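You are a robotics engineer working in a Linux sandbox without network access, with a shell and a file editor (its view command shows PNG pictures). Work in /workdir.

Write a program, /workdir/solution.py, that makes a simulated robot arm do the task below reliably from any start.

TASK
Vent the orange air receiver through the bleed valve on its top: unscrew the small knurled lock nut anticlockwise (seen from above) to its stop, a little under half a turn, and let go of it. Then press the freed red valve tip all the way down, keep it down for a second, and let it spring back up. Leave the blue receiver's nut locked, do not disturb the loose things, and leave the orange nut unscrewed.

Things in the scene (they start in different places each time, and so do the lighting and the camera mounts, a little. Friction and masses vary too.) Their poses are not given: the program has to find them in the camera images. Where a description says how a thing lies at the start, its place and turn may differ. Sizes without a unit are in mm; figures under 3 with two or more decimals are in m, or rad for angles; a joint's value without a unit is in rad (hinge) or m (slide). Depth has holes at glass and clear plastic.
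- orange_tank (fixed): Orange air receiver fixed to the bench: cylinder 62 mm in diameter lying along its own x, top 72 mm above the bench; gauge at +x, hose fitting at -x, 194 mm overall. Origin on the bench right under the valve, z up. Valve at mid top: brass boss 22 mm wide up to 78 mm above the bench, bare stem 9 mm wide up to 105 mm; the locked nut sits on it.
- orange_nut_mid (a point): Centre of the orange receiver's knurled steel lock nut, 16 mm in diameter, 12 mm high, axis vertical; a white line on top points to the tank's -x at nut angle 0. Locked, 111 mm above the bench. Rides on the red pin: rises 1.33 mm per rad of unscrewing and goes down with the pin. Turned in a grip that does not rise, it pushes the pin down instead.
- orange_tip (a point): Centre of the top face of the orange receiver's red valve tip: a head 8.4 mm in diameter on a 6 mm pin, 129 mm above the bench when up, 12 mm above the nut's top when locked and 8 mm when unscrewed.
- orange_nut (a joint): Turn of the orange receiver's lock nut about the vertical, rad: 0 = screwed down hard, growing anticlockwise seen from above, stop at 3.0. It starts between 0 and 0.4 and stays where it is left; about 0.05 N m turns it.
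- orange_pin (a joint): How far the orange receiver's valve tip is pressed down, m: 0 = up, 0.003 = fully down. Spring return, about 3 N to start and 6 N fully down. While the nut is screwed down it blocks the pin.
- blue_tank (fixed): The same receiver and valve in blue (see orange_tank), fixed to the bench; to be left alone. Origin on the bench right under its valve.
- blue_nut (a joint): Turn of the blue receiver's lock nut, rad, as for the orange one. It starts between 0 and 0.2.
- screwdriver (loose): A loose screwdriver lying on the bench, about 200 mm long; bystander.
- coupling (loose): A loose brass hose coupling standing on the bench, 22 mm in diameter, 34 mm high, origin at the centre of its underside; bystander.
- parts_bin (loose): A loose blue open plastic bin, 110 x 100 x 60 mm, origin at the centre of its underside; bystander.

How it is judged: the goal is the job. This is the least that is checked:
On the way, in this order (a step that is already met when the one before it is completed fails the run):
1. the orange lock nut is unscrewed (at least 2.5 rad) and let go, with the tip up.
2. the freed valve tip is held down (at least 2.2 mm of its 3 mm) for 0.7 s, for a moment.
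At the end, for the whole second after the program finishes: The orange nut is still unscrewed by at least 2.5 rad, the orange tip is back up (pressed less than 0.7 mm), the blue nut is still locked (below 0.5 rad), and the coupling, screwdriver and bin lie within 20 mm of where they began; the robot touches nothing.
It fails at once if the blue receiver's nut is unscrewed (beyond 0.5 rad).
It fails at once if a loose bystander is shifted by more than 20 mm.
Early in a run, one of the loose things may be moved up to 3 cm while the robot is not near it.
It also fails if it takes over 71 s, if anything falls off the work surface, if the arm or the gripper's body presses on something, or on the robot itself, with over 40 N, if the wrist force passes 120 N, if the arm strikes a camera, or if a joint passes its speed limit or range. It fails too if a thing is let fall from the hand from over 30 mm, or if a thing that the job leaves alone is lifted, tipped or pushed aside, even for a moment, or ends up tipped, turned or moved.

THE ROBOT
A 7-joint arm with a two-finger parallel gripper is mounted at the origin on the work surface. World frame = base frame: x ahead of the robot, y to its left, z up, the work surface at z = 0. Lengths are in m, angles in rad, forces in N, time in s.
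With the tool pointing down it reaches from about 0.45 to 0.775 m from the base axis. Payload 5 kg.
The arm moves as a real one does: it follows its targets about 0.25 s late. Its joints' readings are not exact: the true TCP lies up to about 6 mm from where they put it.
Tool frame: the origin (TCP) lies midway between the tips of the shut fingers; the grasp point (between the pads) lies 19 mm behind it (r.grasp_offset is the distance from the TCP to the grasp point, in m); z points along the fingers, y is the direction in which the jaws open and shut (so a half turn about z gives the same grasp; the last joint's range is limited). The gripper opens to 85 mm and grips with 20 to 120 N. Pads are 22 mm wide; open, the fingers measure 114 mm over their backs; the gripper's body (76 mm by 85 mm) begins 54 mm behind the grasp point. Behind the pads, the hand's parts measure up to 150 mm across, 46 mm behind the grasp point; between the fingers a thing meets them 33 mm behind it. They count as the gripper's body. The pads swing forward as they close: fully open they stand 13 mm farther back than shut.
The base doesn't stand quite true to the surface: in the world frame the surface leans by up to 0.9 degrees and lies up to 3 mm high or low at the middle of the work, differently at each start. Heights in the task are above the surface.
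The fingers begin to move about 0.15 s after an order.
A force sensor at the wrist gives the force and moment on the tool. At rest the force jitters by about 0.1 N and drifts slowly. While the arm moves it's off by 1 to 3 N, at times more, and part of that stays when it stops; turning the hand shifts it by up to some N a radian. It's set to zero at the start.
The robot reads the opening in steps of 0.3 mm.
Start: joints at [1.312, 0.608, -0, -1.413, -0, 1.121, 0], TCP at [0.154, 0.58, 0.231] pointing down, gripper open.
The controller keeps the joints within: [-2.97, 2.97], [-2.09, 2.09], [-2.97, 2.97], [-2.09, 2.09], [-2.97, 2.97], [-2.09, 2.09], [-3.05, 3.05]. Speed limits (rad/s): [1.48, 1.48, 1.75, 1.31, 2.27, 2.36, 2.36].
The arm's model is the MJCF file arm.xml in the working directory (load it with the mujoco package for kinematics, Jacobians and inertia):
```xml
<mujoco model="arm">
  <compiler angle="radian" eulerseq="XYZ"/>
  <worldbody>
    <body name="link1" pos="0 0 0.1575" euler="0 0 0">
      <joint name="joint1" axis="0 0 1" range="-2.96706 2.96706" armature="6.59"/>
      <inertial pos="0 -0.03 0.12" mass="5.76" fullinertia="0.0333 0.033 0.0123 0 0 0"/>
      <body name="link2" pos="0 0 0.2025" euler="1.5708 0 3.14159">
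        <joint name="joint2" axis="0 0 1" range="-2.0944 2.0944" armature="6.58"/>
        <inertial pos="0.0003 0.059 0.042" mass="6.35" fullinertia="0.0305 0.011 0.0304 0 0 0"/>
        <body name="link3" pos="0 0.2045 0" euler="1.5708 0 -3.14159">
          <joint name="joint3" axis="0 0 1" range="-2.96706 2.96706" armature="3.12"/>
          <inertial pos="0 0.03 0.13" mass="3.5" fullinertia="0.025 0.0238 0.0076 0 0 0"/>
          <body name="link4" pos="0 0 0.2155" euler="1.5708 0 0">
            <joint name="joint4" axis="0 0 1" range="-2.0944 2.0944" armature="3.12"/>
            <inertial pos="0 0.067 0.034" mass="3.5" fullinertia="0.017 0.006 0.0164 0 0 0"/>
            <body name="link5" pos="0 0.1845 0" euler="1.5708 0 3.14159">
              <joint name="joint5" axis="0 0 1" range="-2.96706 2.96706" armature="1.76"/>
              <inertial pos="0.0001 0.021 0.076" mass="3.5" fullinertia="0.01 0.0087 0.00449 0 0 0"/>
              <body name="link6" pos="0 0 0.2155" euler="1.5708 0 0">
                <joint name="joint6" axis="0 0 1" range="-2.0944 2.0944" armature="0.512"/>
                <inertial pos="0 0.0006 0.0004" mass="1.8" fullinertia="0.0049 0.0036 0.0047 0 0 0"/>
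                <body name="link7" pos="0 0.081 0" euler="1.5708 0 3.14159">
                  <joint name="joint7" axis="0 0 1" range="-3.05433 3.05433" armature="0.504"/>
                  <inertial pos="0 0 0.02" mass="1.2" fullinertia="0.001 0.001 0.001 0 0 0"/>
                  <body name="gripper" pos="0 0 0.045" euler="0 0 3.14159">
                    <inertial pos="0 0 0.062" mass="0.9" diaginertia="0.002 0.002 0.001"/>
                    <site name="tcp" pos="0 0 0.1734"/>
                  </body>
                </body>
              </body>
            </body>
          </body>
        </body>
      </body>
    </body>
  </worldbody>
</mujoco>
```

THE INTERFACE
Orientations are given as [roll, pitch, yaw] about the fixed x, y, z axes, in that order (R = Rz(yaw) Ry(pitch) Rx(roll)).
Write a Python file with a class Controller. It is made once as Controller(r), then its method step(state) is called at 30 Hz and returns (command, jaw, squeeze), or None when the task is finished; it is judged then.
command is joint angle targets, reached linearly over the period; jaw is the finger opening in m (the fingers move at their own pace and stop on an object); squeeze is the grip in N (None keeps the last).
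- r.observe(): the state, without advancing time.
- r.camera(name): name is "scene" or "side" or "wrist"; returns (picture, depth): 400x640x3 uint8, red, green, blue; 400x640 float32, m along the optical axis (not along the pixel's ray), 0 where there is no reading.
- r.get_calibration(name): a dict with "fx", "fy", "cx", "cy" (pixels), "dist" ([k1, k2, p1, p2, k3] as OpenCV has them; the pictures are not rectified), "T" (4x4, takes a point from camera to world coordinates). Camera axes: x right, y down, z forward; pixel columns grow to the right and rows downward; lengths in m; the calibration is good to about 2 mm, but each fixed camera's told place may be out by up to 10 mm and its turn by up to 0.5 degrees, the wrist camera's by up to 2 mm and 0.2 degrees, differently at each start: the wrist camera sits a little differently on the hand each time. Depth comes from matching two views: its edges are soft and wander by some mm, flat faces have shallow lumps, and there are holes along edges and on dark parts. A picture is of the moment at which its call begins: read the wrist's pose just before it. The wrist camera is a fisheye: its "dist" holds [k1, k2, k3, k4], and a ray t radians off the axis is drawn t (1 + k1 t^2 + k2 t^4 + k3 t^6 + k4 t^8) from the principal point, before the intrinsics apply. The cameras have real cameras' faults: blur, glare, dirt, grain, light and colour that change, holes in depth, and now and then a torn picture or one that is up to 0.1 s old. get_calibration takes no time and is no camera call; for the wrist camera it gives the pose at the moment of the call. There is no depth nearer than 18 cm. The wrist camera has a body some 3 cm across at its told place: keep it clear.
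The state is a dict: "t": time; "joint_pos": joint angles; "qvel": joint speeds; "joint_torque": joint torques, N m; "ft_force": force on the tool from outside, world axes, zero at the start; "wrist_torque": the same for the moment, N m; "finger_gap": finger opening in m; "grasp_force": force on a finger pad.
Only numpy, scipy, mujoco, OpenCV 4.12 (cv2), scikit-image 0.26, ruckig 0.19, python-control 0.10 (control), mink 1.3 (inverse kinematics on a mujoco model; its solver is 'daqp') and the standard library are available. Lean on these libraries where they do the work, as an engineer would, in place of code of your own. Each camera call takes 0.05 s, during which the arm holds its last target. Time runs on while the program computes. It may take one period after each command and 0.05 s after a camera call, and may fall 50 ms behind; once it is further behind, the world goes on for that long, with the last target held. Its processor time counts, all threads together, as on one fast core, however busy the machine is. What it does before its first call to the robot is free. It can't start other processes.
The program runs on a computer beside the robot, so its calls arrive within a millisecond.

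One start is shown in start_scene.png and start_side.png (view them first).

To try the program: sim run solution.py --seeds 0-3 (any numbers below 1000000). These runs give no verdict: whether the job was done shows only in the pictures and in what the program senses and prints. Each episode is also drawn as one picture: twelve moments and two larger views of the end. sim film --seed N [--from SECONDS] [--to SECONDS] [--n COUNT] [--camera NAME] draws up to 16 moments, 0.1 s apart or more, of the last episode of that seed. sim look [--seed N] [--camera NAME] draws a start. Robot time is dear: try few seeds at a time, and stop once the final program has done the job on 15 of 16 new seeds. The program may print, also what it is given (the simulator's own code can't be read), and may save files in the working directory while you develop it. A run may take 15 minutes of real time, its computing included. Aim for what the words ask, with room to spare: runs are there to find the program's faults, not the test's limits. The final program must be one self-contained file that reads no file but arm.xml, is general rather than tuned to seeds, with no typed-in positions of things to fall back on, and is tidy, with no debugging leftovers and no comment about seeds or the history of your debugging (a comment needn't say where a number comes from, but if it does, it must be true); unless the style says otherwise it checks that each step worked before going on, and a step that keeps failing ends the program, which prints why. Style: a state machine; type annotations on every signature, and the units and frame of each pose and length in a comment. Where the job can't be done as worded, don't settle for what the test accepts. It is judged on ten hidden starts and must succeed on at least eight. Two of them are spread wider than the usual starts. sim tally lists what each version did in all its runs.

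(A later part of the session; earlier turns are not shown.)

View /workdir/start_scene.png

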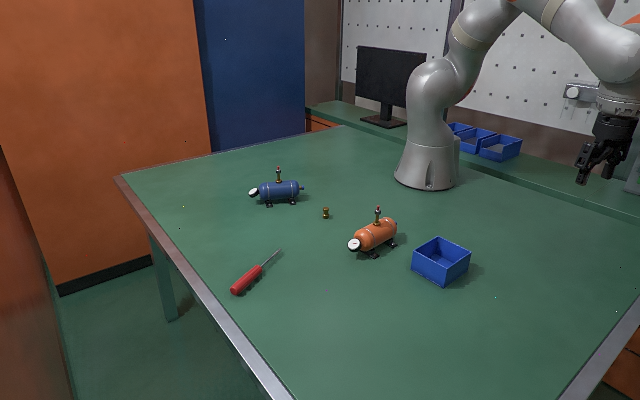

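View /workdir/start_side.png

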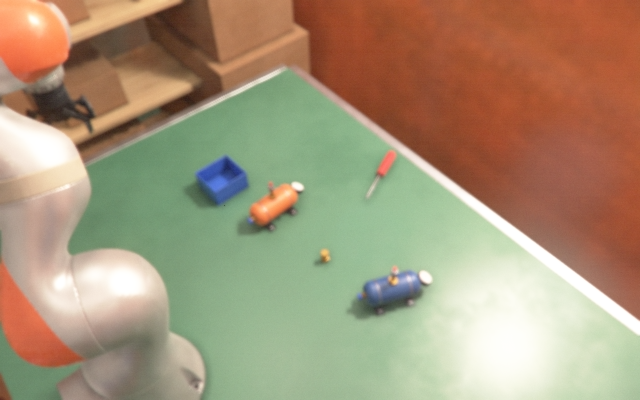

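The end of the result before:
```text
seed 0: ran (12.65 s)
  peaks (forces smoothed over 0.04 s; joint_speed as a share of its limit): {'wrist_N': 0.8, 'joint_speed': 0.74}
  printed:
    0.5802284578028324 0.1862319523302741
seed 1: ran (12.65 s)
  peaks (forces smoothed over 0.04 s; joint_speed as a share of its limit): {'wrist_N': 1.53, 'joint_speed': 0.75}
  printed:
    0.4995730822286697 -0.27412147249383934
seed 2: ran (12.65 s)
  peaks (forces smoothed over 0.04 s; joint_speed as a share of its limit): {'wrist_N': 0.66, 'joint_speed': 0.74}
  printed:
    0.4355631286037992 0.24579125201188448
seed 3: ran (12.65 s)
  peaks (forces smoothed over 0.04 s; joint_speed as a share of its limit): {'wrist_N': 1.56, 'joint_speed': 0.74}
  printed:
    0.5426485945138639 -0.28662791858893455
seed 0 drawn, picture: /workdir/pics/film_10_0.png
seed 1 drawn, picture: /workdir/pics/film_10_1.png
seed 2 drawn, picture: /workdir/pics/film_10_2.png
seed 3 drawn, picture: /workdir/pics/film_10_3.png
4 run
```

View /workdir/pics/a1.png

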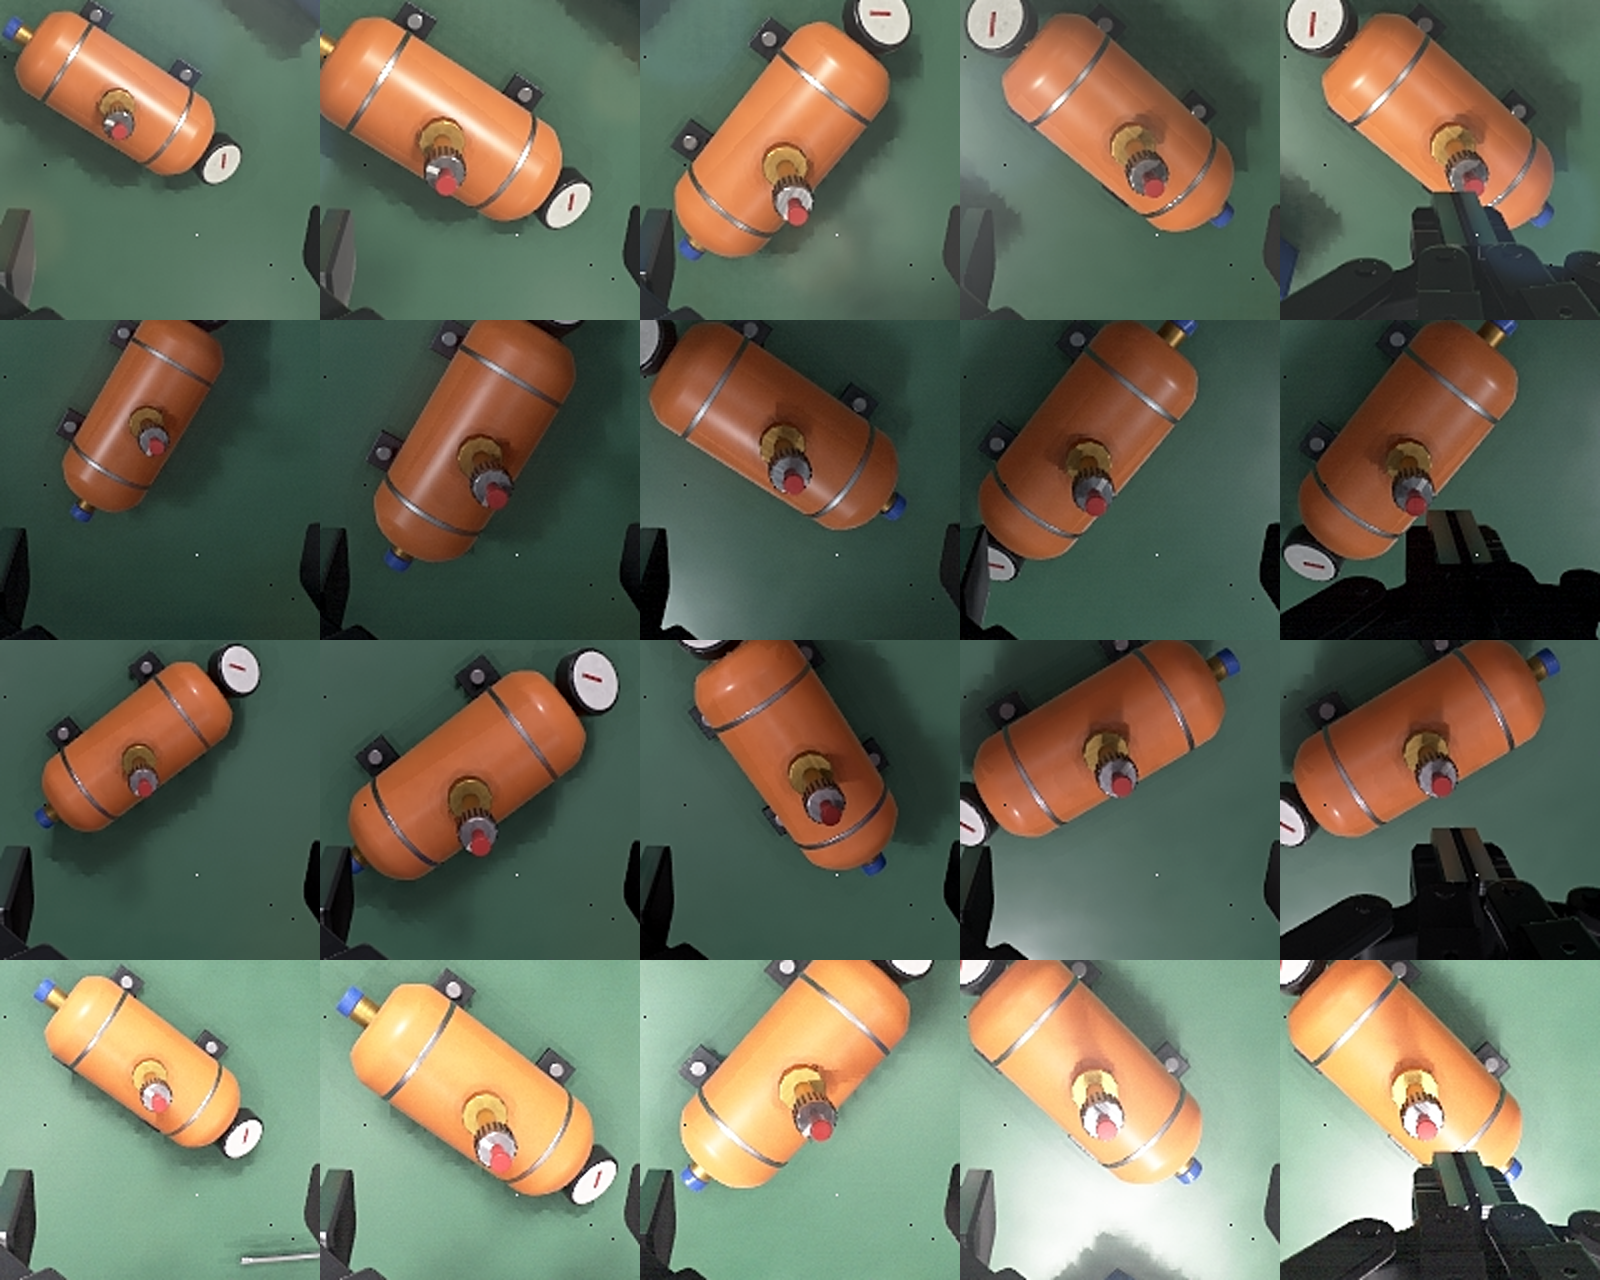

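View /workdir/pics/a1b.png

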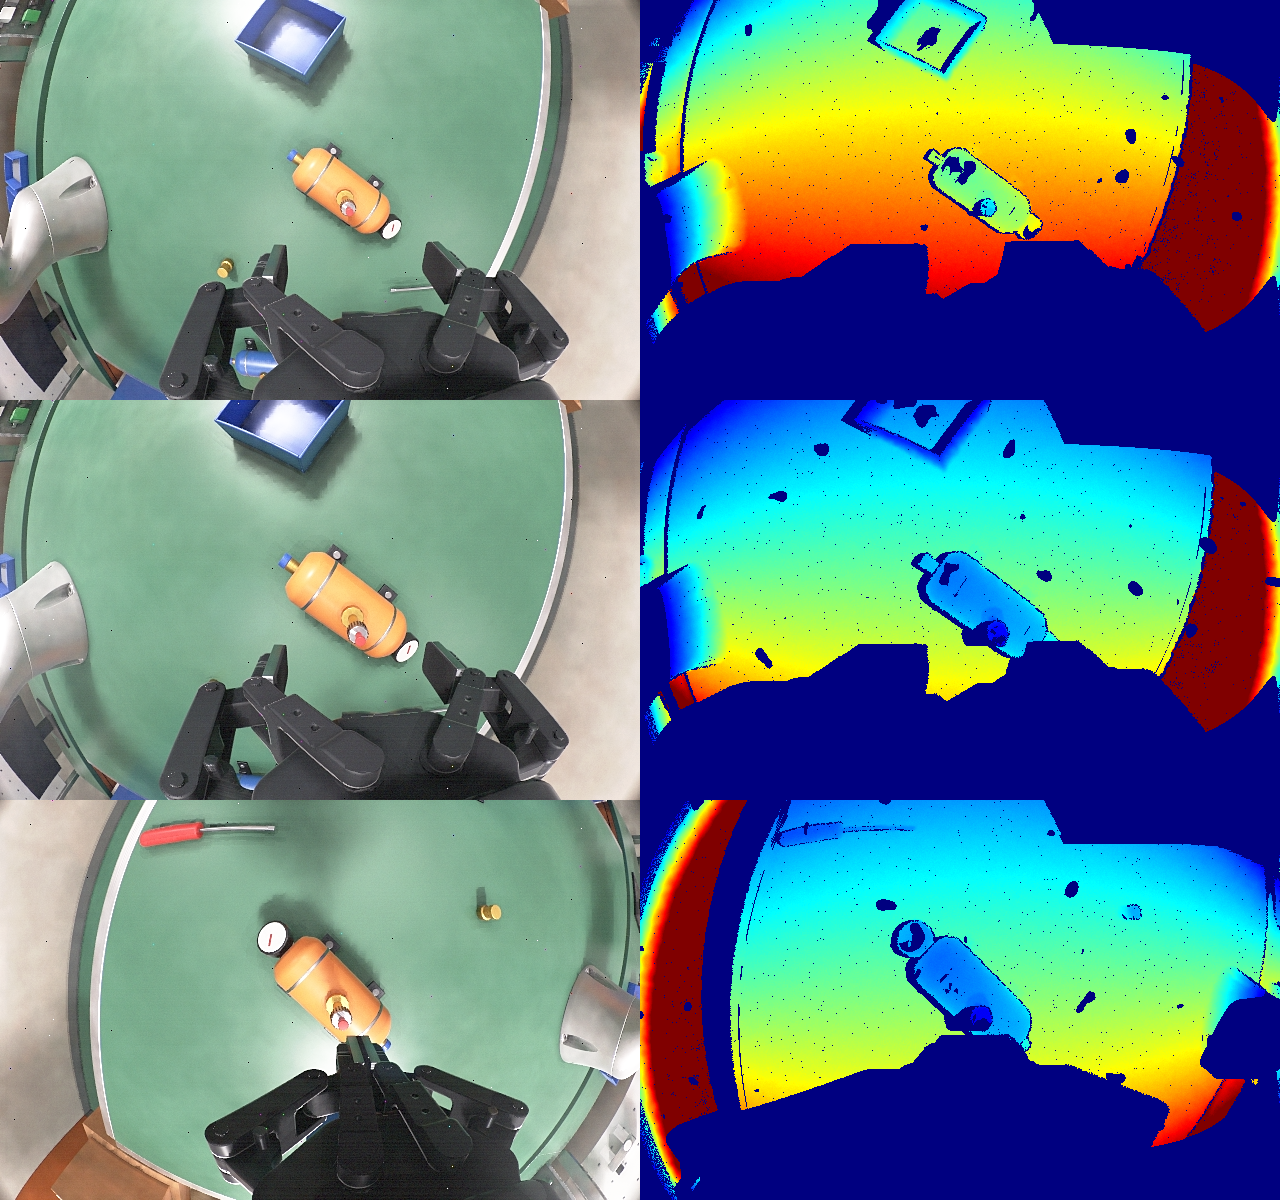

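```bash
cd /workdir; cat > dev/a2.py <<'E'
import pickle,glob,numpy as np,cv2,mujoco
np.set_printoptions(precision=4,suppress=True,linewidth=170)
def rays(uv,cal):
    K=np.array([[cal['fx'],0,cal['cx']],[0,cal['fy'],cal['cy']],[0,0,1]])
    n=cv2.fisheye.undistortPoints(np.asarray(uv,float).reshape(-1,1,2),K,cal['dist']).reshape(-1,2)
    return np.c_[n,np.ones(len(n))]@cal['T'][:3,:3].T
rows=[]
for f in sorted(glob.glob('data/p1_*')):
    V,L=pickle.load(open(f,'rb'));print(f);row=[];row2=[];RR=[]
    for im,dp,cal,st in V[:4]:
        v,u=np.mgrid[20:300:4,130:520:4];z=dp[v,u].ravel();P=rays(np.c_[u.ravel(),v.ravel()],cal)*z[:,None]+cal['T'][:3,3]
        P=P[(z>0)&(abs(P[:,2])<.02)];A=np.c_[P[:,:2]-[float(f[8:13]),float(f[14:-4])],np.ones(len(P))];k=np.ones(len(P),bool)
        for t in(.01,.004,.002,.002): c=np.linalg.lstsq(A[k],P[k,2],rcond=None)[0];k=abs(A@c-P[:,2])<t
        I=im[140:300,270:430].astype(float);R,G,B=I.transpose(2,0,1)
        s=np.clip((R-G-2.5*np.maximum(G-B,0))/(R+30),0,1)
        b=cv2.GaussianBlur(s,(0,0),2.5);y,x=np.unravel_index(b.argmax(),b.shape)
        n,lab=cv2.connectedComponents((s>.5*b.max()).astype('u1'));m=lab==lab[y,x];yy,xx=np.nonzero(m)
        d=rays([xx.mean()+270,yy.mean()+140],cal)[0];o=cal['T'][:3,3];RR.append((o,d/np.linalg.norm(d)))
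        print('plane',c,k.mean().round(2),'peak',b.max().round(2),m.sum(),im[y+140,x+270],'tip',(o+d*(c[2]+.127-o[2])/d[2])*1000)
        row.append(cv2.resize(im[140+y-22:140+y+12,270+x-18:270+x+16,::-1],None,fx=6,fy=6,interpolation=0))
        row2.append(cv2.resize(np.dstack([s*255,s*255,m*255])[y-22:y+12,x-18:x+16].astype('u1'),None,fx=6,fy=6,interpolation=0))
    M=[np.eye(3)-np.outer(d,d) for o,d in RR[1:]];print('tri',1000*np.linalg.solve(sum(M),sum(m@o for m,(o,d) in zip(M,RR[1:]))))
    rows.append(np.hstack(row+row2))
cv2.imwrite('pics/a2.png',np.vstack(rows))
for st,q in L[100::8]: print(round(st['t'],2),(st['joint_pos']-q)*1000,st['ft_force'].round(2),st['wrist_torque'].round(3),round(st['finger_gap'],4))
E
python dev/a2.py; python -c "import matplotlib"
```

View /workdir/pics/a2.png

```text
data/p1_0.436_0.246.pkl
plane [0.0125 0.0146 0.005 ] 0.92 peak 0.34 66 [199  81  79] tip [424.9384 239.5076 131.9993]
plane [0.0122 0.0149 0.005 ] 0.94 peak 0.43 116 [201  81  79] tip [424.4711 239.9537 132.0219]
plane [0.0094 0.0121 0.005 ] 0.92 peak 0.39 108 [199  86  83] tip [424.0596 239.7987 132.0297]
plane [0.0062 0.0145 0.005 ] 0.97 peak 0.39 98 [177  76  74] tip [423.4882 240.1306 132.0004]
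tri [424.1601 240.0677 132.8329]
data/p1_0.500_-0.274.pkl
plane [-0.0064 -0.0066  0.005 ] 0.96 peak 0.39 70 [140  53  55] tip [ 506.0052 -276.6753  132.0119]
plane [-0.0064 -0.0063  0.0052] 0.98 peak 0.47 121 [115  39  40] tip [ 505.9917 -275.8316  132.2046]
plane [-0.0072 -0.0031  0.0052] 0.98 peak 0.46 105 [138  49  51] tip [ 507.4517 -275.5969  132.2126]
plane [-0.0043 -0.0017  0.0052] 0.98 peak 0.45 106 [128  46  47] tip [ 508.2514 -277.1857  132.2265]
tri [ 507.1451 -276.1558  131.3656]
data/p1_0.543_-0.287.pkl
plane [ 0.0204 -0.0005  0.0002] 0.96 peak 0.41 68 [148  46  48] tip [ 537.8107 -297.4839  127.1686]
plane [ 0.0207 -0.0007  0.0005] 0.98 peak 0.5 115 [150  47  49] tip [ 537.9015 -296.7912  127.453 ]
plane [0.0204 0.0029 0.0005] 0.98 peak 0.48 111 [94 27 28] tip [ 538.107  -298.3015  127.4799]
plane [0.024  0.0032 0.0005] 0.98 peak 0.46 101 [153  57  60] tip [ 536.7222 -298.2812  127.4613]
tri [ 537.183  -297.8916  125.396 ]
data/p1_0.580_0.186.pkl
plane [0.0058 0.0093 0.011 ] 0.94 peak 0.34 68 [255 120 120] tip [588.7088 182.7025 137.9564]
plane [0.0059 0.0092 0.0106] 0.96 peak 0.43 120 [254 118 117] tip [588.4358 183.332  137.6247]
plane [0.0038 0.0128 0.0107] 0.96 peak 0.44 104 [225  92  91] tip [589.3211 181.9957 137.697 ]
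plane [0.0079 0.0145 0.0106] 0.98 peak 0.26 99 [255 164 167] tip [588.7437 181.0065 137.6322]
tri [588.6771 181.8412 135.5943]
3.43 [ 0.656  -0.0055 -0.0124 -0.0219 -0.     -0.0069  1.0099] [-1.19  0.09  0.14] [-0.01   0.04   0.003] 0.0851
3.7 [ 0.0769 -0.0008 -0.0027 -0.0002 -0.0092  0.0054  0.1027] [-1.28  0.21 -0.04] [-0.     0.036 -0.011] 0.0851
4.02 [ 0.006  -4.7021 -0.0045  3.2397  0.01    7.8519  0.0089] [-1.37  0.35  0.09] [0.01  0.037 0.015] 0.0851
4.28 [  0.0009 -28.3401  -0.0042  19.5478  -0.0073  47.6026   0.0035] [-1.    0.03  0.81] [-0.015  0.031  0.021] 0.0851
4.55 [ -0.0027 -35.2796  -0.0065  24.3209  -0.0109  59.4758   0.0007] [ 0.04  1.21 -0.84] [0.004 0.014 0.007] 0.0851
4.82 [ -0.0084 -13.4115  -0.002    9.3861  -0.002   22.891    0.0089] [-0.86 -0.17 -0.88] [-0.008  0.016 -0.008] 0.0851
5.08 [-0.005  -1.8458  0.0118  1.2683  0.0036  3.2729 -0.0026] [-1.01 -0.08 -0.5 ] [-0.014  0.038 -0.019] 0.0851
5.35 [ 0.0038 -0.2018 -0.0026  0.1441  0.0045  0.3726 -0.0019] [-1.02  0.09  0.33] [-0.009  0.032 -0.006] 0.0851
5.67 [-0.0005 -0.0045  0.0049  0.0114  0.0015  0.0249 -4.0176] [-1.06 -0.02  0.24] [-0.035  0.027 -0.004] 0.0851
5.93 [   0.0115    0.004     0.0029    0.0091   -0.        0.0076 -130.4349] [-0.37  0.18  0.57] [-0.013  0.049  0.013] 0.0851
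6.2 [  -0.0002    0.011     0.0052    0.0176    0.0016   -0.0014 -360.0979] [-0.97 -0.11  0.62] [-0.008 -0.013  0.019] 0.0851
6.47 [   0.0013    0.0028   -0.0048    0.0054    0.0006    0.0079 -477.6603] [-1.03 -0.74 -0.02] [ 0.002 -0.019  0.002] 0.0851
6.73 [   0.004     0.0098   -0.0036    0.0005    0.001     0.0021 -380.3645] [ 0.33 -1.    0.53] [-0.019 -0.038 -0.002] 0.0851
7.0 [   0.0053   -0.0159    0.0037    0.0011    0.0119    0.0049 -150.7756] [ 1.34 -0.8   0.52] [-0.034 -0.045 -0.007] 0.0851
7.27 [ -0.0007  -0.0093  -0.0066  -0.0048   0.0077   0.0049 -23.5047] [ 1.23 -0.71 -0.15] [-0.033 -0.081 -0.025] 0.0851
7.53 [ 0.0024 -0.0067 -0.0097  0.0034  0.007   0.0034 -2.7378] [ 1.66 -1.09  0.01] [-0.021 -0.073  0.003] 0.0851
7.8 [ 0.0042 -0.0038 -0.0011 -0.0012  0.0099  0.0017 -0.4541] [ 1.77 -1.04  0.03] [-0.039 -0.08  -0.01 ] 0.0851
8.12 [  0.0056  -0.0015  -0.0009   0.0049  -0.0011  -0.0015 -81.3582] [ 1.49 -0.94  0.19] [-0.044 -0.066 -0.019] 0.0851
8.38 [  -0.0004   -0.0033   -0.0084   -0.0075    0.0035   -0.0013 -305.5194] [ 1.05 -1.9   0.9 ] [-0.047 -0.063 -0.004] 0.0851
8.65 [   0.0002    0.0015    0.0034   -0.0097    0.0047   -0.0008 -467.4239] [ 1.47 -4.63 -1.32] [-0.066 -0.072 -0.023] 0.0851
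8.92 [  -0.0095   -0.0007    0.0083    0.0048   -0.001    -0.0019 -423.6192] [ 0.7  -2.8   1.17] [-0.108 -0.051 -0.03 ] 0.0851
9.18 [  -0.0044   -0.0078    0.0034    0.0041    0.0037   -0.0064 -208.7709] [ 1.05 -4.    0.18] [-0.125 -0.051 -0.05 ] 0.0851
9.45 [  0.0086  -0.0079  -0.0065  -0.0002  -0.0061   0.0011 -39.177 ] [ 0.55 -3.64  0.6 ] [-0.13  -0.019 -0.037] 0.0851
9.72 [-0.0033  0.0017 -0.0039 -0.0022 -0.0039  0.0019 -4.7369] [ 0.26 -3.97 -0.01] [-0.115 -0.024 -0.057] 0.0851
9.98 [ 0.0151 -0.0011  0.0076 -0.0111  0.0072 -0.0035 -0.5146] [ 0.4  -3.85  0.15] [-0.138 -0.01  -0.043] 0.0851
10.3 [-0.0027 -0.0119  0.0042  0.0082 -0.0054  0.0066 -0.0357] [ 0.48 -4.01  0.31] [-0.145 -0.036 -0.023] 0.0796
10.57 [-0.0062  0.0056 -0.0046  0.0074  0.0056  0.0013 -0.0112] [ 0.41 -4.01  0.24] [-0.136 -0.013 -0.031] 0.0408
10.83 [-0.015  -0.0116 -0.0074  0.0028  0.0057  0.0067 -0.0108] [ 0.45 -3.97  0.22] [-0.153 -0.027 -0.058] 0.0006
11.1 [ 0.0011 -0.0119 -0.0031  0.0069 -0.0005  0.0015  0.0056] [ 0.49 -4.02  0.26] [-0.124 -0.025 -0.021] 0.0
```

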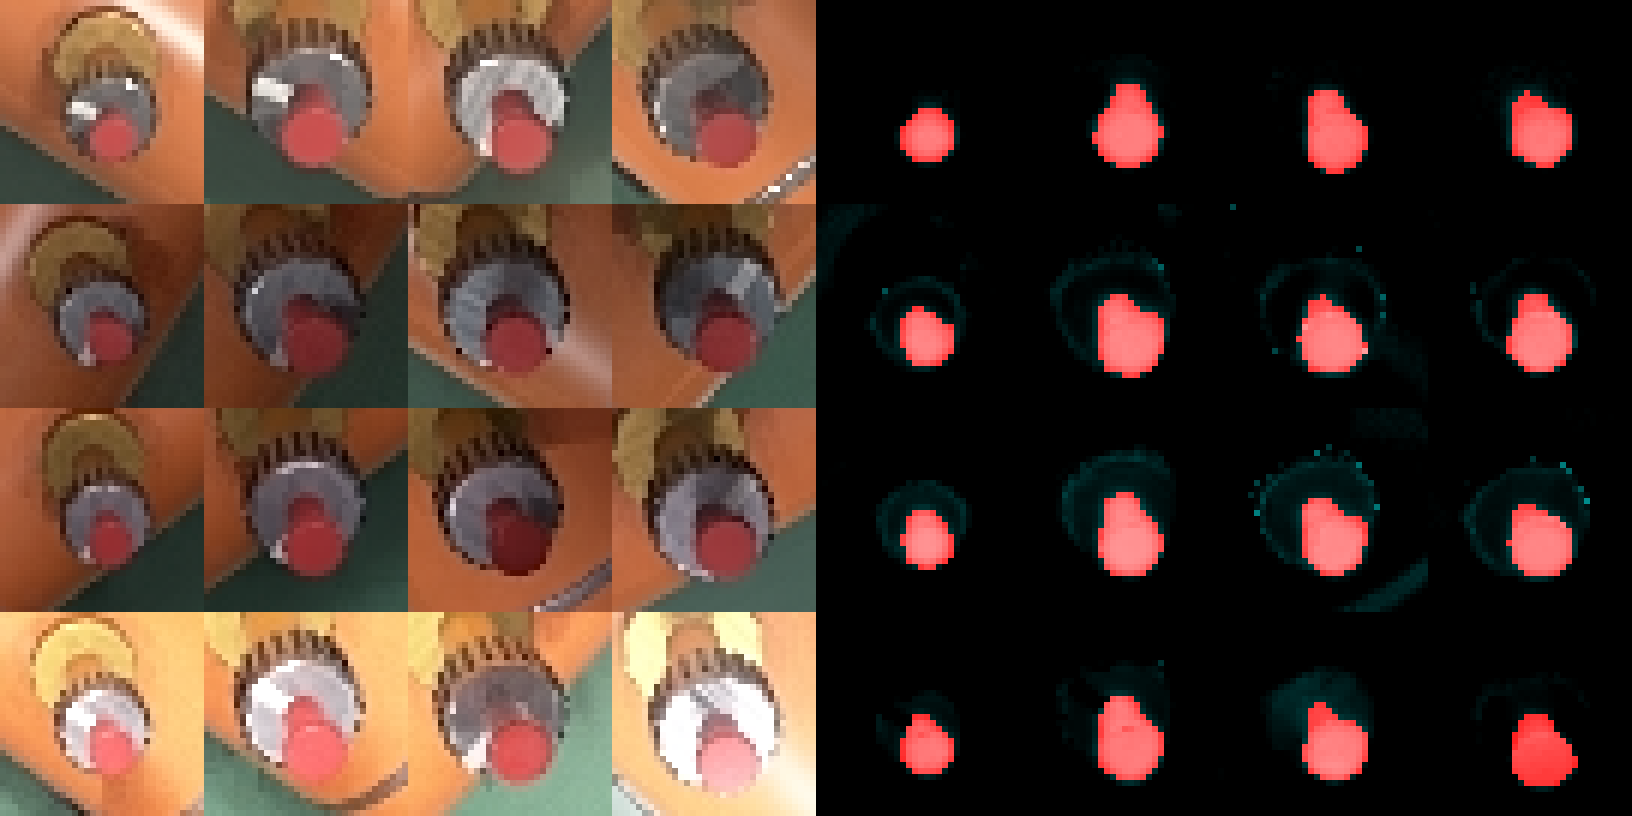

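```bash
cd /workdir; cat > solution.py <<'E'
"""Vent the orange air receiver: unscrew its lock nut, then press its valve tip.

Units are m, rad, s, N and N m throughout. Frames:
  world: the robot's base frame, as the joint readings give it.
  valve: origin on the bench under the orange valve, z along the valve's axis,
         x pointing away from the robot's base.
A hand pose is the TCP's position in the valve frame plus a yaw about that frame's z
(anticlockwise from above); the fingers always point down the valve's axis.
"""
from __future__ import annotations

from collections import Counter, deque
from dataclasses import dataclass
from enum import Enum, auto
from typing import Any, Callable, Generator

import cv2
import mink
import mujoco
import numpy as np
import ruckig
from scipy.spatial.transform import Rotation

Array = np.ndarray
Calibration = dict[str, Any]
Wait = Generator[None, None, None]  # yields once per control period

PERIOD = 1 / 30  # s
DEADLINE = 66.0  # s, leaves time to withdraw within the limit
MAX_TRIES = 3  # per phase

# The receiver. Heights are m above the bench.
TANK_BAND = (0.030, 0.080)  # heights at which the shell stands clear of flat things
TANK_LENGTHS = (0.060, 0.200)  # m, plausible length of the visible orange shell
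TIP_HEIGHT = 0.129
TIP_CENTROID_HEIGHT = 0.127  # the red seen from aslant includes some of the pin
TIP_AREAS = (30e-6, 130e-6)  # m^2, plausible area of that red
NUT_DIAMETER = 0.016  # m
NUT_RISE = 0.00133  # m per rad of unscrewing
NUT_TURNS = (2.6, 3.0)  # rad, least and most turn from the start to the stop
PIN_STROKE = 0.003  # m
WORK_RADII = (0.30, 0.88)  # m from the base axis, world frame

# TCP heights, m in the valve frame.
SURVEY_HEIGHT = 0.220
HOVER_HEIGHT = 0.150
GRIP_HEIGHT = 0.100
PRESS_START_HEIGHT = TIP_HEIGHT + 0.007

# Hand yaws, rad in the valve frame.
GRIP_YAW = -1.65
VIEW_YAWS = (1.65, 0.55, -0.55, GRIP_YAW)

JAW_OPEN = 0.085  # m
JAW_CLEAR = 0.040  # m, passes over the nut with room on both sides
SQUEEZE = 30.0  # N

JOINT_SPEEDS = 0.65 * np.array([1.48, 1.48, 1.75, 1.31, 2.27, 2.36, 2.36])  # rad/s
COLLISION_FORCE = 20.0  # N, ends a free move
OVERLOAD_FORCE = 45.0  # N, ends a move in contact

TURN_SPEED = 0.7  # rad/s
SEEK_SPEED = 0.22  # rad/s, near the stop
STOP_TORQUE = 0.20  # N m, well above the nut's running torque
YIELD_DEADBAND = 4.0  # N, covers the force sensor's shift as the hand turns
YIELD_GAIN = 0.00008  # m/s per N

TOUCH_FORCE = 1.8  # N, below the spring's preload
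BOTTOM_FORCE = 9.0  # N, above the spring's force when fully down
PRESS_FORCE = 12.0  # N
PRESS_GAIN = 0.00015  # m/s per N
HOLD_TIME = 1.3  # s


class StepFailed(Exception):
    """A phase's check did not pass; the message says why."""


# ---------------------------------------------------------------- perception

@dataclass
class Picture:
    rgb: Array
    depth: Array  # m along the optical axis, 0 where unknown
    calibration: Calibration
    fisheye: bool

    def intrinsics(self) -> Array:
        """Camera matrix, pixels."""
        c = self.calibration
        return np.array([[c["fx"], 0, c["cx"]], [0, c["fy"], c["cy"]], [0, 0, 1.0]])

    def cloud(self) -> tuple[Array, Array]:
        """Points within the arm's work area (m, world frame) and their HSV colours."""
        rows, cols = 2 * np.array(np.nonzero(self.depth[::2, ::2] > 0))
        if len(rows) == 0:
            raise StepFailed("a picture has no depth")
        pixels = np.column_stack([cols, rows]).astype(float)[:, None]
        undistort = cv2.fisheye.undistortPoints if self.fisheye else cv2.undistortPoints
        rays = undistort(pixels, self.intrinsics(), np.asarray(self.calibration["dist"]))[:, 0]
        local = np.column_stack([rays, np.ones(len(rays))]) * self.depth[rows, cols, None]
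        pose = self.calibration["T"]  # camera to world, m
        points = local @ pose[:3, :3].T + pose[:3, 3]
        radius = np.hypot(points[:, 0], points[:, 1])
        keep = (radius > WORK_RADII[0]) & (radius < WORK_RADII[1]) & (points[:, 0] > 0)
        return points[keep], cv2.cvtColor(self.rgb, cv2.COLOR_RGB2HSV)[rows, cols][keep]

    def colours_at(self, points: Array) -> Array:
        """Fisheye picture's RGB at a grid of points (rows x columns x 3; m, world frame)."""
        pose = self.calibration["T"]  # camera to world, m
        local = (points.reshape(-1, 3) - pose[:3, 3]) @ pose[:3, :3]
        pixels = cv2.fisheye.distortPoints((local[:, :2] / local[:, 2:])[:, None],
                                           self.intrinsics(), np.asarray(self.calibration["dist"]))
        grid = pixels.reshape(*points.shape[:2], 2).astype(np.float32)
        return cv2.remap(self.rgb.astype(np.float32), grid, None, cv2.INTER_LINEAR)


def fit_bench(points: Array) -> Array:
    """Bench plane (a, b, c) with z = a x + b y + c, from points (m, world frame)."""
    basis = np.column_stack([points[:, :2], np.ones(len(points))])
    plane = np.zeros(3)
    for tolerance in (0.040, 0.015, 0.008, 0.004, 0.004):  # m
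        near = np.abs(basis @ plane - points[:, 2]) < tolerance
        if near.sum() < 300:
            raise StepFailed("the bench is not visible in depth")
        plane = np.linalg.lstsq(basis[near], points[near, 2], rcond=None)[0]
    return plane


def find_tank(picture: Picture) -> tuple[Array, Array]:
    """Middle of the orange shell (x, y; m, world frame) and the bench plane."""
    points, hsv = picture.cloud()
    plane = fit_bench(points)
    height = points[:, 2] - points[:, :2] @ plane[:2] - plane[2]  # m above the bench
    orange = (hsv[:, 0] >= 4) & (hsv[:, 0] <= 32) & (hsv[:, 1] > 70) & (hsv[:, 2] > 30)
    shell = points[orange & (height > TANK_BAND[0]) & (height < TANK_BAND[1]), :2]
    if len(shell) < 25:
        raise StepFailed("no orange receiver in view")
    cells = ((shell - shell.min(axis=0)) / 0.012).astype(int)  # 12 mm grid
    occupied = np.zeros(cells.max(axis=0) + 1, np.uint8)
    occupied[tuple(cells.T)] = 1
    joined = cv2.dilate(occupied, np.ones((2, 2), np.uint8))
    labels = cv2.connectedComponents(joined)[1][tuple(cells.T)]
    for label, count in Counter(labels).most_common():
        middle, sides, _ = cv2.minAreaRect(shell[labels == label].astype(np.float32))
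        if count >= 25 and TANK_LENGTHS[0] < max(sides) < TANK_LENGTHS[1]:
            return np.array(middle), plane
    raise StepFailed("nothing orange has the receiver's size")


def find_tip(picture: Picture, valve: Array, reach: float) -> Array | None:
    """Red tip's (x, y; m, valve frame) in a wrist picture, or None.

    valve: valve to world, m. reach: half width of the searched square, m.
    """
    cell = 0.0004  # m
    ticks = np.arange(-reach, reach, cell)
    x, y = np.meshgrid(ticks, ticks, indexing="ij")
    grid = np.dstack([x, y, np.full_like(x, TIP_CENTROID_HEIGHT)])
    red, green, blue = cv2.split(picture.colours_at(grid @ valve[:3, :3].T + valve[:3, 3]))
    # Orange and brass hold more green than blue; the tip does not.
    redness = (red - green - 2.5 * np.maximum(green - blue, 0)) / (red + 30)
    redness = cv2.GaussianBlur(np.maximum(redness, 0), (0, 0), 1.0)
    smooth = cv2.GaussianBlur(redness, (0, 0), 0.0015 / cell)
    mask = (redness > max(0.45 * smooth.max(), 0.06)).astype(np.uint8)
    _, _, stats, centroids = cv2.connectedComponentsWithStats(mask)
    found = [centroid[::-1] * cell - reach
             for (left, top, width, height, area), centroid in zip(stats[1:], centroids[1:])
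             if TIP_AREAS[0] < area * cell**2 < TIP_AREAS[1]
             and max(width, height) < 1.8 * min(width, height)
             and min(left, top) > 0 and max(left + width, top + height) < len(ticks)]
    return min(found, key=np.linalg.norm, default=None)


def fit_axis(yaws: list[float], sightings: list[Array]) -> tuple[Array, float, float]:
    """Split sightings of the tip into its place and a camera error that turns with the hand.

    yaws: rad; sightings: (x, y), m; both in the valve frame.
    Returns the tip's (x, y; m, valve frame), the camera's error and the worst misfit (m).
    """
    basis = np.vstack([[[1, 0, np.cos(yaw), -np.sin(yaw)], [0, 1, np.sin(yaw), np.cos(yaw)]]
                       for yaw in yaws])
    seen = np.concatenate(sightings)
    fit = np.linalg.lstsq(basis, seen, rcond=None)[0]
    return fit[:2], float(np.linalg.norm(fit[2:])), float(np.abs(basis @ fit - seen).max())


def valve_frame(place: Array, plane: Array) -> Array:
    """Valve to world (4x4, m) for a valve at place (x, y; m, world frame) on a bench plane."""
    normal = np.append(-plane[:2], 1.0)
    normal /= np.linalg.norm(normal)
    left = np.cross(normal, np.append(place, 0.0))
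    left /= np.linalg.norm(left)
    frame = np.eye(4)
    frame[:3, :3] = np.column_stack([np.cross(left, normal), left, normal])
    frame[:3, 3] = np.append(place, plane[:2] @ place + plane[2])
    return frame


# ---------------------------------------------------------------- kinematics

class Arm:
    """Forward and inverse kinematics of the TCP."""

    def __init__(self) -> None:
        model = mujoco.MjModel.from_xml_path("arm.xml")
        self.configuration = mink.Configuration(model)
        self.limits = [mink.ConfigurationLimit(model)]
        self.reach = mink.FrameTask("tcp", "site", position_cost=1.0, orientation_cost=0.3)
        self.elbow_up = mink.PostureTask(model, cost=np.array([0, 0, 0.1, 0, 0, 0, 0]))
        self.elbow_up.set_target(np.zeros(7))

    def forward(self, joints: Array) -> Array:
        """Tool to world (4x4, m) at the given joint angles (rad)."""
        self.configuration.update(joints)
        return self.configuration.get_transform_frame_to_world("tcp", "site").as_matrix()

    def inverse(self, tool: Array, guess: Array) -> Array:
        """Joint angles near guess (rad) for a tool-to-world pose (4x4, m)."""
        self.configuration.update(guess)
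        self.reach.set_target(mink.SE3.from_matrix(tool))
        for _ in range(60):
            change = mink.solve_ik(self.configuration, [self.reach, self.elbow_up], 1.0, "daqp",
                                   damping=1e-5, limits=self.limits)
            self.configuration.integrate_inplace(change / max(1.0, 3 * np.abs(change).max()), 1.0)
            if np.abs(self.reach.compute_error(self.configuration)).max() < 2e-6:
                return self.configuration.q.copy()
        raise StepFailed("the valve is out of reach")


# ---------------------------------------------------------------- state machine

class Phase(Enum):
    FIND_TANK = auto()
    SURVEY = auto()
    CENTRE = auto()
    GRIP = auto()
    UNSCREW = auto()
    LET_GO = auto()
    PRESS = auto()
    HOLD = auto()
    SPRING_BACK = auto()
    WITHDRAW = auto()
    DONE = auto()


Handler = Generator[None, None, Phase]  # yields once per period, returns the next phase

RETRY_FROM = {
    Phase.FIND_TANK: Phase.FIND_TANK,
    Phase.SURVEY: Phase.FIND_TANK,
    Phase.CENTRE: Phase.SURVEY,
    Phase.GRIP: Phase.CENTRE,
    Phase.UNSCREW: Phase.GRIP,
    Phase.LET_GO: Phase.LET_GO,
    Phase.PRESS: Phase.CENTRE,
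    Phase.HOLD: Phase.PRESS,
    Phase.SPRING_BACK: Phase.PRESS,
    Phase.WITHDRAW: Phase.WITHDRAW,
}


class Controller:
    def __init__(self, r: Any) -> None:
        self.robot = r
        self.arm = Arm()
        self.handlers: dict[Phase, Callable[[], Handler]] = {
            Phase.FIND_TANK: self.find_tank, Phase.SURVEY: self.survey,
            Phase.CENTRE: self.centre, Phase.GRIP: self.grip,
            Phase.UNSCREW: self.unscrew, Phase.LET_GO: self.let_go,
            Phase.PRESS: self.press, Phase.HOLD: self.hold,
            Phase.SPRING_BACK: self.spring_back, Phase.WITHDRAW: self.withdraw,
        }
        self.phase = Phase.FIND_TANK
        self.state: dict[str, Any] = r.observe()
        self.command: Array = np.array(self.state["joint_pos"])  # rad
        self.jaw = JAW_OPEN  # m
        self.squeeze = SQUEEZE  # N
        self.valve = np.eye(4)  # valve to world, m
        self.position = np.zeros(3)  # commanded TCP, m, valve frame
        self.yaw = 0.0  # commanded, rad, valve frame
        self.wrenches: deque[Array] = deque(maxlen=8)  # latest readings, N and N m, world axes
        self.wrench_zero = np.zeros(6)  # reading without contact
        self.turned = 0.0  # rad the hand has turned while holding the nut
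        self.touch_height = TIP_HEIGHT  # TCP on meeting the tip, m, valve frame
        self.program = self.run()

    def step(self, state: dict[str, Any]) -> tuple[Array, float, float] | None:
        self.state = state
        self.wrenches.append(np.concatenate([state["ft_force"], state["wrist_torque"]]))
        try:
            next(self.program)
        except StopIteration:
            return None
        return self.command, self.jaw, self.squeeze

    def run(self) -> Wait:
        """Run the phases in turn; after a failure, back off and retry or give up."""
        failures: Counter[Phase] = Counter()
        while self.phase is not Phase.DONE:
            try:
                for _ in self.handlers[self.phase]():
                    yield
            except StepFailed as failure:
                pass
E
python - <<'E'
s=open('/workdir/solution.py').read()
s=s[:s.index("        while self.phase is not Phase.DONE:")]
s+='''        while self.phase is not Phase.DONE:
            try:
                self.phase = yield from self.handlers[self.phase]()
            except StepFailed as failure:
                failures[self.phase] += 1
                self.report(f"{self.phase.name} failed: {failure}")
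                yield from self.back_off()
                if failures[self.phase] >= MAX_TRIES or self.state["t"] > DEADLINE:
                    self.report(f"giving up in {self.phase.name}: {failure}")
                    return
                self.phase = RETRY_FROM[self.phase]
        self.report("receiver vented")

    def report(self, message: str) -> None:
        print(f"{self.state['t']:5.1f} s  {message}")

    # ------------------------------------------------------------ sensing

    def take_picture(self, name: str) -> Picture:
        calibration = self.robot.get_calibration(name)
        rgb, depth = self.robot.camera(name)
        return Picture(rgb, depth, calibration, fisheye=name == "wrist")

    def sight_tip(self, pictures: list[Picture], reach: float) -> Array | None:
        """Median place of the tip (x, y; m, valve frame) within reach (m) of the axis."""
        sightings = [find_tip(picture, self.valve, reach) for picture in pictures]
        found = [sighting for sighting in sightings if sighting is not None]
        return np.median(found, axis=0) if len(found) >= 2 else None

    def tare(self) -> None:
        self.wrench_zero = np.mean(self.wrenches, axis=0)

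    def load(self) -> tuple[Array, Array]:
        """Smoothed force (N) and moment (N m) on the tool since the last tare, valve axes."""
        wrench = np.mean(list(self.wrenches)[-3:], axis=0) - self.wrench_zero
        return wrench[:3] @ self.valve[:3, :3], wrench[3:] @ self.valve[:3, :3]

    def measured_pose(self) -> tuple[Array, float]:
        """TCP position (m) and yaw (rad) from the joint readings, valve frame."""
        tool = np.linalg.solve(self.valve, self.arm.forward(self.state["joint_pos"]))
        return tool[:3, 3], float(np.arctan2(tool[1, 0], tool[0, 0]))

    def check(self, force_limit: float) -> None:
        """Fail the phase if the force on the tool passes force_limit (N) or time is up."""
        force = np.linalg.norm(self.load()[0])
        if force > force_limit:
            raise StepFailed(f"unexpected force of {force:.0f} N")
        if self.state["t"] > DEADLINE and self.phase is not Phase.WITHDRAW:
            raise StepFailed("out of time")

    # ------------------------------------------------------------ motion

    def joints_for(self, position: Array, yaw: float) -> Array:
        """Joint angles (rad) for a TCP position (m) and yaw (rad) in the valve frame."""
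        hand = np.eye(4)  # tool to valve, m
        hand[:3, :3] = Rotation.from_euler("xyz", [np.pi, 0, yaw]).as_matrix()
        hand[:3, 3] = position
        guess = self.command.copy()
        guess[[0, 6]] = np.arctan2(self.valve[1, 3], self.valve[0, 3]), -yaw
        return self.arm.inverse(self.valve @ hand, guess)

    def aim(self, position: Array, yaw: float) -> None:
        """Command a nearby TCP position (m) and yaw (rad), valve frame, for this period."""
        self.command = self.joints_for(position, yaw)
        self.position, self.yaw = position, yaw

    def glide(self, goal: Array, pace: float) -> Wait:
        """Command a smooth path to joint angles (rad) at a share of the full speed."""
        request = ruckig.InputParameter(7)
        request.current_position, request.target_position = self.command, goal
        request.max_velocity = pace * JOINT_SPEEDS
        request.max_acceleration = 2.5 * pace * JOINT_SPEEDS
        request.max_jerk = 15 * pace * JOINT_SPEEDS
        request.synchronization = ruckig.Synchronization.Phase
        path = ruckig.Trajectory(7)
        ruckig.Ruckig(7).calculate(request, path)
        for time in np.arange(PERIOD, path.duration + PERIOD, PERIOD):
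            self.command = np.array(path.at_time(min(time, path.duration))[0])
            yield

    def move(self, height: float, yaw: float, pace: float = 1.0) -> Wait:
        """Move freely to a TCP height (m) and yaw (rad) on the valve's axis, and settle."""
        position = np.array([0.0, 0.0, height])
        for _ in self.glide(self.joints_for(position, yaw), pace):
            self.check(COLLISION_FORCE)
            yield
        self.position, self.yaw = position, yaw
        for _ in range(round(2.0 / PERIOD)):
            if np.abs(self.state["joint_pos"] - self.command).max() < 0.001:
                return
            self.check(COLLISION_FORCE)
            yield
        raise StepFailed("the arm did not arrive")

    def pause(self, seconds: float) -> Wait:
        for _ in range(round(seconds / PERIOD)):
            yield

    def open_to(self, gap: float) -> Wait:
        """Set the finger opening (m) with nothing between the fingers, and wait for it."""
        self.jaw = gap
        for _ in range(round(2.0 / PERIOD)):
            if abs(self.state["finger_gap"] - gap) < 0.002:
                return
            yield
        raise StepFailed("the fingers did not reach their opening")

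    def yield_to_load(self) -> Array:
        """This period's shift of the TCP (m, valve frame) that relieves the held nut."""
        force = self.load()[0]
        excess = force - np.clip(force, -YIELD_DEADBAND, YIELD_DEADBAND)
        return YIELD_GAIN * excess * PERIOD

    def back_off(self) -> Wait:
        """Stop, release the nut if it is held, and lift straight up clear of the valve."""
        self.command = np.array(self.state["joint_pos"])
        if self.phase in (Phase.GRIP, Phase.UNSCREW, Phase.LET_GO):
            self.jaw = JAW_CLEAR
            yield from self.pause(0.5)
        tool = self.arm.forward(self.command)  # tool to world, m
        tool[2, 3] = max(tool[2, 3], self.valve[2, 3] + HOVER_HEIGHT)
        yield from self.glide(self.arm.inverse(tool, self.command), pace=0.3)
        yield from self.pause(0.6)
        self.tare()

    # ------------------------------------------------------------ phases

    def find_tank(self) -> Handler:
        """Place the orange receiver roughly with the fixed cameras."""
        places = []  # (x, y), m, world frame
        for name in ("scene", "side"):
            try:
                places.append(find_tank(self.take_picture(name))[0])
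            except StepFailed as failure:
                self.report(f"{name} camera: {failure}")
            yield
        if not places:
            raise StepFailed("neither fixed camera sees the orange receiver")
        self.valve = valve_frame(np.mean(places, axis=0), np.zeros(3))
        return Phase.SURVEY

    def survey(self) -> Handler:
        """From above, confirm the orange receiver and find the red tip on it."""
        self.jaw = JAW_OPEN
        yield from self.move(SURVEY_HEIGHT, VIEW_YAWS[0])
        pictures = [self.take_picture("wrist") for _ in range(3)]
        place, plane = find_tank(pictures[-1])
        self.valve = valve_frame(place, plane)
        tip = self.sight_tip(pictures, reach=0.035)
        if tip is None:
            raise StepFailed("no red tip on the orange receiver")
        self.valve[:3, 3] += self.valve[:3, :2] @ tip
        return Phase.CENTRE

    def centre(self) -> Handler:
        """Sight the tip from several yaws, so that the camera's mounting error cancels."""
        self.jaw = JAW_OPEN
        yaws, sightings, planes = [], [], []
        for yaw in VIEW_YAWS:
            yield from self.move(HOVER_HEIGHT, yaw)
            pictures = [self.take_picture("wrist") for _ in range(3)]
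            planes.append(fit_bench(pictures[-1].cloud()[0]))
            sighting = self.sight_tip(pictures, reach=0.018)
            if sighting is not None:
                yaws.append(yaw)
                sightings.append(sighting)
        if len(sightings) < 3:
            raise StepFailed("the tip is seen from too few sides")
        tip, camera_error, misfit = fit_axis(yaws, sightings)
        if camera_error > 0.007 or misfit > 0.0012:
            raise StepFailed(f"sightings of the tip disagree by {misfit * 1e3:.1f} mm, "
                             f"with a camera error of {camera_error * 1e3:.1f} mm")
        tip_world = self.valve[:3] @ [*tip, TIP_CENTROID_HEIGHT, 1.0]  # m
        plane = np.mean([planes[0], planes[-1]], axis=0)  # opposite views
        self.valve = valve_frame(tip_world[:2] + TIP_CENTROID_HEIGHT * plane[:2], plane)
        self.report(f"valve at {np.round(self.valve[:3, 3], 4)} m, misfit {misfit * 1e3:.1f} mm")
        return Phase.GRIP

    def grip(self) -> Handler:
        """Straddle the nut and close on it gently."""
        self.jaw = JAW_CLEAR
        yield from self.move(HOVER_HEIGHT, GRIP_YAW)
        self.tare()
        yield from self.move(GRIP_HEIGHT, GRIP_YAW, pace=0.15)
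        yield from self.pause(0.25)
        self.tare()
        for _ in range(round(1.6 / PERIOD)):
            self.jaw = max(0.0, self.jaw - 0.035 * PERIOD)  # closing at 35 mm/s
            self.aim(self.position + self.yield_to_load(), self.yaw)
            self.check(OVERLOAD_FORCE)
            yield
        gap = self.state["finger_gap"]
        if abs(gap - NUT_DIAMETER) > 0.003 or self.state["grasp_force"] < 0.4 * self.squeeze:
            raise StepFailed(f"no grip on the nut: the fingers are {gap * 1e3:.1f} mm apart")
        return Phase.UNSCREW

    def unscrew(self) -> Handler:
        """Turn anticlockwise, rising with the thread, until the stop is felt."""
        turned_before = self.turned
        speed = 0.0  # rad/s
        while -self.load()[1][2] < STOP_TORQUE:
            if self.yaw - GRIP_YAW > NUT_TURNS[1] + 0.4:
                self.squeeze += 15.0
                raise StepFailed("no stop felt: the grip slips")
            near_stop = turned_before + self.yaw - GRIP_YAW > NUT_TURNS[0] - 0.25
            wanted = SEEK_SPEED if near_stop else TURN_SPEED
            speed += np.clip(wanted - speed, -1.5 * PERIOD, 1.5 * PERIOD)
            turn = speed * PERIOD  # rad
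            self.aim(self.position + [0, 0, NUT_RISE * turn] + self.yield_to_load(),
                     self.yaw + turn)
            self.check(OVERLOAD_FORCE)
            yield
            self.turned = turned_before + self.measured_pose()[1] - GRIP_YAW
        if self.turned < NUT_TURNS[0] - 0.1:
            raise StepFailed(f"the nut binds after only {self.turned:.2f} rad")
        self.report(f"nut at its stop after {self.turned:.2f} rad")
        return Phase.LET_GO

    def let_go(self) -> Handler:
        """Open the fingers and lift them clear of the valve."""
        self.aim(*self.measured_pose())
        yield from self.open_to(JAW_CLEAR)
        yield from self.move(HOVER_HEIGHT, self.yaw, pace=0.3)
        return Phase.PRESS

    def push(self) -> float:
        """Move along the axis for one period towards PRESS_FORCE; returns the force (N)."""
        force = self.load()[0][2]
        descent = PRESS_GAIN * (PRESS_FORCE - force) * PERIOD  # m
        self.aim(self.position - [0, 0, descent], self.yaw)
        self.check(OVERLOAD_FORCE)
        return force

    def press(self) -> Handler:
        """Push the tip with the shut fingers until the pin bottoms."""
        yield from self.open_to(0.0)
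        yield from self.move(PRESS_START_HEIGHT, self.yaw, pace=0.15)
        yield from self.pause(0.3)
        self.tare()
        while (force := self.push()) < BOTTOM_FORCE:
            height = self.measured_pose()[0][2]  # m, valve frame
            if force < TOUCH_FORCE:
                self.touch_height = height
            if height < TIP_HEIGHT - PIN_STROKE - 0.007:
                raise StepFailed("the fingers missed the tip")
            yield
        stroke = self.touch_height - self.measured_pose()[0][2]  # m
        if stroke < 0.8 * PIN_STROKE:
            raise StepFailed(f"the tip is blocked after {stroke * 1e3:.1f} mm")
        self.report(f"tip down by {stroke * 1e3:.1f} mm")
        return Phase.HOLD

    def hold(self) -> Handler:
        """Keep the pin on its bottom."""
        for _ in range(round(HOLD_TIME / PERIOD)):
            if self.push() < BOTTOM_FORCE - 1.5:
                raise StepFailed("the tip did not stay down")
            yield
        return Phase.SPRING_BACK

    def spring_back(self) -> Handler:
        """Rise slowly and feel the tip follow the fingers all the way up."""
        parting_height = -np.inf  # highest TCP still pushed by the tip, m, valve frame
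        while (height := self.measured_pose()[0][2]) < self.touch_height + 0.001:
            if self.load()[0][2] > TOUCH_FORCE:
                parting_height = height
            self.aim(self.position + [0, 0, 0.003 * PERIOD], self.yaw)  # rising at 3 mm/s
            self.check(OVERLOAD_FORCE)
            yield
        shortfall = self.touch_height - parting_height  # m
        if shortfall > 0.0007:
            raise StepFailed(f"the tip stays {shortfall * 1e3:.1f} mm down")
        self.report(f"tip back up to within {abs(shortfall) * 1e3:.1f} mm")
        return Phase.WITHDRAW

    def withdraw(self) -> Handler:
        yield from self.move(SURVEY_HEIGHT, self.yaw, pace=0.6)
        return Phase.DONE
'''
open('/workdir/solution.py','w').write(s)
E
cat > dev/wrap.py <<'E'
# appended to solution.py for development: logs states and pictures
import pickle as _p
_Base=Controller
class Controller(_Base):
    def __init__(s,r):
        super().__init__(r); s._log=[]; s._pics=[]
    def take_picture(s,name):
        p=super().take_picture(name); s._pics.append((name,s.phase.name,p.rgb,p.depth,p.calibration,s.valve.copy())); return p
    def step(s,st):
        out=super().step(st)
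        pos,yaw=s.measured_pose(); f,m=s.load()
        s._log.append((s.phase.name,st['t'],*pos,yaw,*s.position,s.yaw,*f,*m,st['finger_gap'],st['grasp_force']))
        if out is None:
            s.take_picture('wrist')
            _p.dump((s._log,s._pics),open('/workdir/data/r_%.3f_%.3f.pkl'%tuple(s.valve[:2,3]),'wb'))
        return out
E
cat > dev/mk.sh <<'E'
cat /workdir/solution.py /workdir/dev/wrap.py > /workdir/dev/logged.py
E
cat > dev/t0.py <<'E'
import sys;sys.path.insert(0,'.')
from solution import *
import pickle,glob,time
for f in sorted(glob.glob('data/p0_*')):
    D=pickle.load(open(f,'rb'));t=time.time()
    print([find_tank(Picture(*D[c],False))[0].round(3) for c in('scene','side')],time.time()-t)
for f in sorted(glob.glob('data/p1_*')):
    V,L=pickle.load(open(f,'rb'));P=[Picture(*v[:3],True) for v in V];t=time.time()
    pl,plane=find_tank(P[0]);v=valve_frame(pl,plane);tip=find_tip(P[0],v,.035);print(pl,tip,time.time()-t)
    v[:3,3]+=v[:3,:2]@tip;print(fit_axis([1.5,0,-1.5],[find_tip(p,v,.018) for p in P[1:4]]))
class R:
    def observe(s): return D['st']
c=Controller(R())
for r in(.42,.45,.6,.775,.8):
  for b in(-1,0,1):
    c.valve=valve_frame(r*np.array([np.cos(b),np.sin(b)]),np.array([.02,.01,0]))
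    for h in(.1,.22):
        t=time.time()
        try:q=c.joints_for(np.array([0,0,h]),1.65).round(2)
        except StepFailed as e:q=e
        if b==0 or isinstance(q,Exception):print(r,b,h,q,round(time.time()-t,4))
print(len(list(c.glide(c.joints_for(np.array([0,0,.1]),1.65),1))))
E
python dev/t0.py
```

```text
[array([0.413, 0.245]), array([0.44 , 0.249])] 0.05286741256713867
[array([0.578, 0.184]), array([0.59, 0.2 ])] 0.058643341064453125
[array([ 0.508, -0.285]), array([ 0.503, -0.279])] 0.0336613655090332
[array([ 0.55 , -0.281]), array([ 0.553, -0.294])] 0.03787064552307129
[array([0.689, 0.145]), array([0.704, 0.14 ])] 0.03425717353820801
[array([ 0.57 , -0.099]), array([ 0.557, -0.094])] 0.03763985633850098
[0.43069336 0.24034581] [-0.0029437   0.00280741] 0.02127528190612793
(array([-0.00064908,  0.00114323]), 0.000550827533372444, 9.909900026381486e-05)
[ 0.50203061 -0.27997339] [0.00152743 0.00362389] 0.017667293548583984
(array([0.00081723, 0.00060241]), 0.0011923758623115896, 0.0001519237587625105)
[ 0.53586292 -0.30073091] [0.00226293 0.00509052] 0.01796555519104004
(array([-0.00030286, -0.00041496]), 0.0008807542919148961, 0.00014338119085777591)
[0.58790427 0.18405384] [ 0.00160719 -0.00073046] 0.017711162567138672
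(array([-0.00065425, -0.00032887]), 0.001215408792666404, 0.00020419225130500378)
0.42 0 0.1 [-0.01  0.46  0.   -2.08  0.02  0.58 -1.67] 0.0008
0.42 0 0.22 [-0.01  0.22  0.   -2.    0.01  0.9  -1.67] 0.0008
0.45 0 0.1 [-0.01  0.5   0.   -2.    0.02  0.62 -1.67] 0.0007
0.45 0 0.22 [-0.01  0.28 -0.   -1.92  0.01  0.92 -1.67] 0.0009
0.6 0 0.1 [-0.01  0.75 -0.   -1.52  0.01  0.85 -1.67] 0.0006
0.6 0 0.22 [-0.01  0.58  0.   -1.45  0.01  1.09 -1.66] 0.0005
0.775 0 0.1 [-0.01  1.15  0.   -0.71  0.01  1.26 -1.66] 0.0007
0.775 0 0.22 [-0.01  1.06  0.   -0.59  0.01  1.47 -1.66] 0.0009
0.8 0 0.1 [-0.01  1.25  0.   -0.51  0.01  1.36 -1.66] 0.0009
0.8 0 0.22 [-0.01  1.19  0.   -0.33  0.01  1.6  -1.66] 0.0012
50
```

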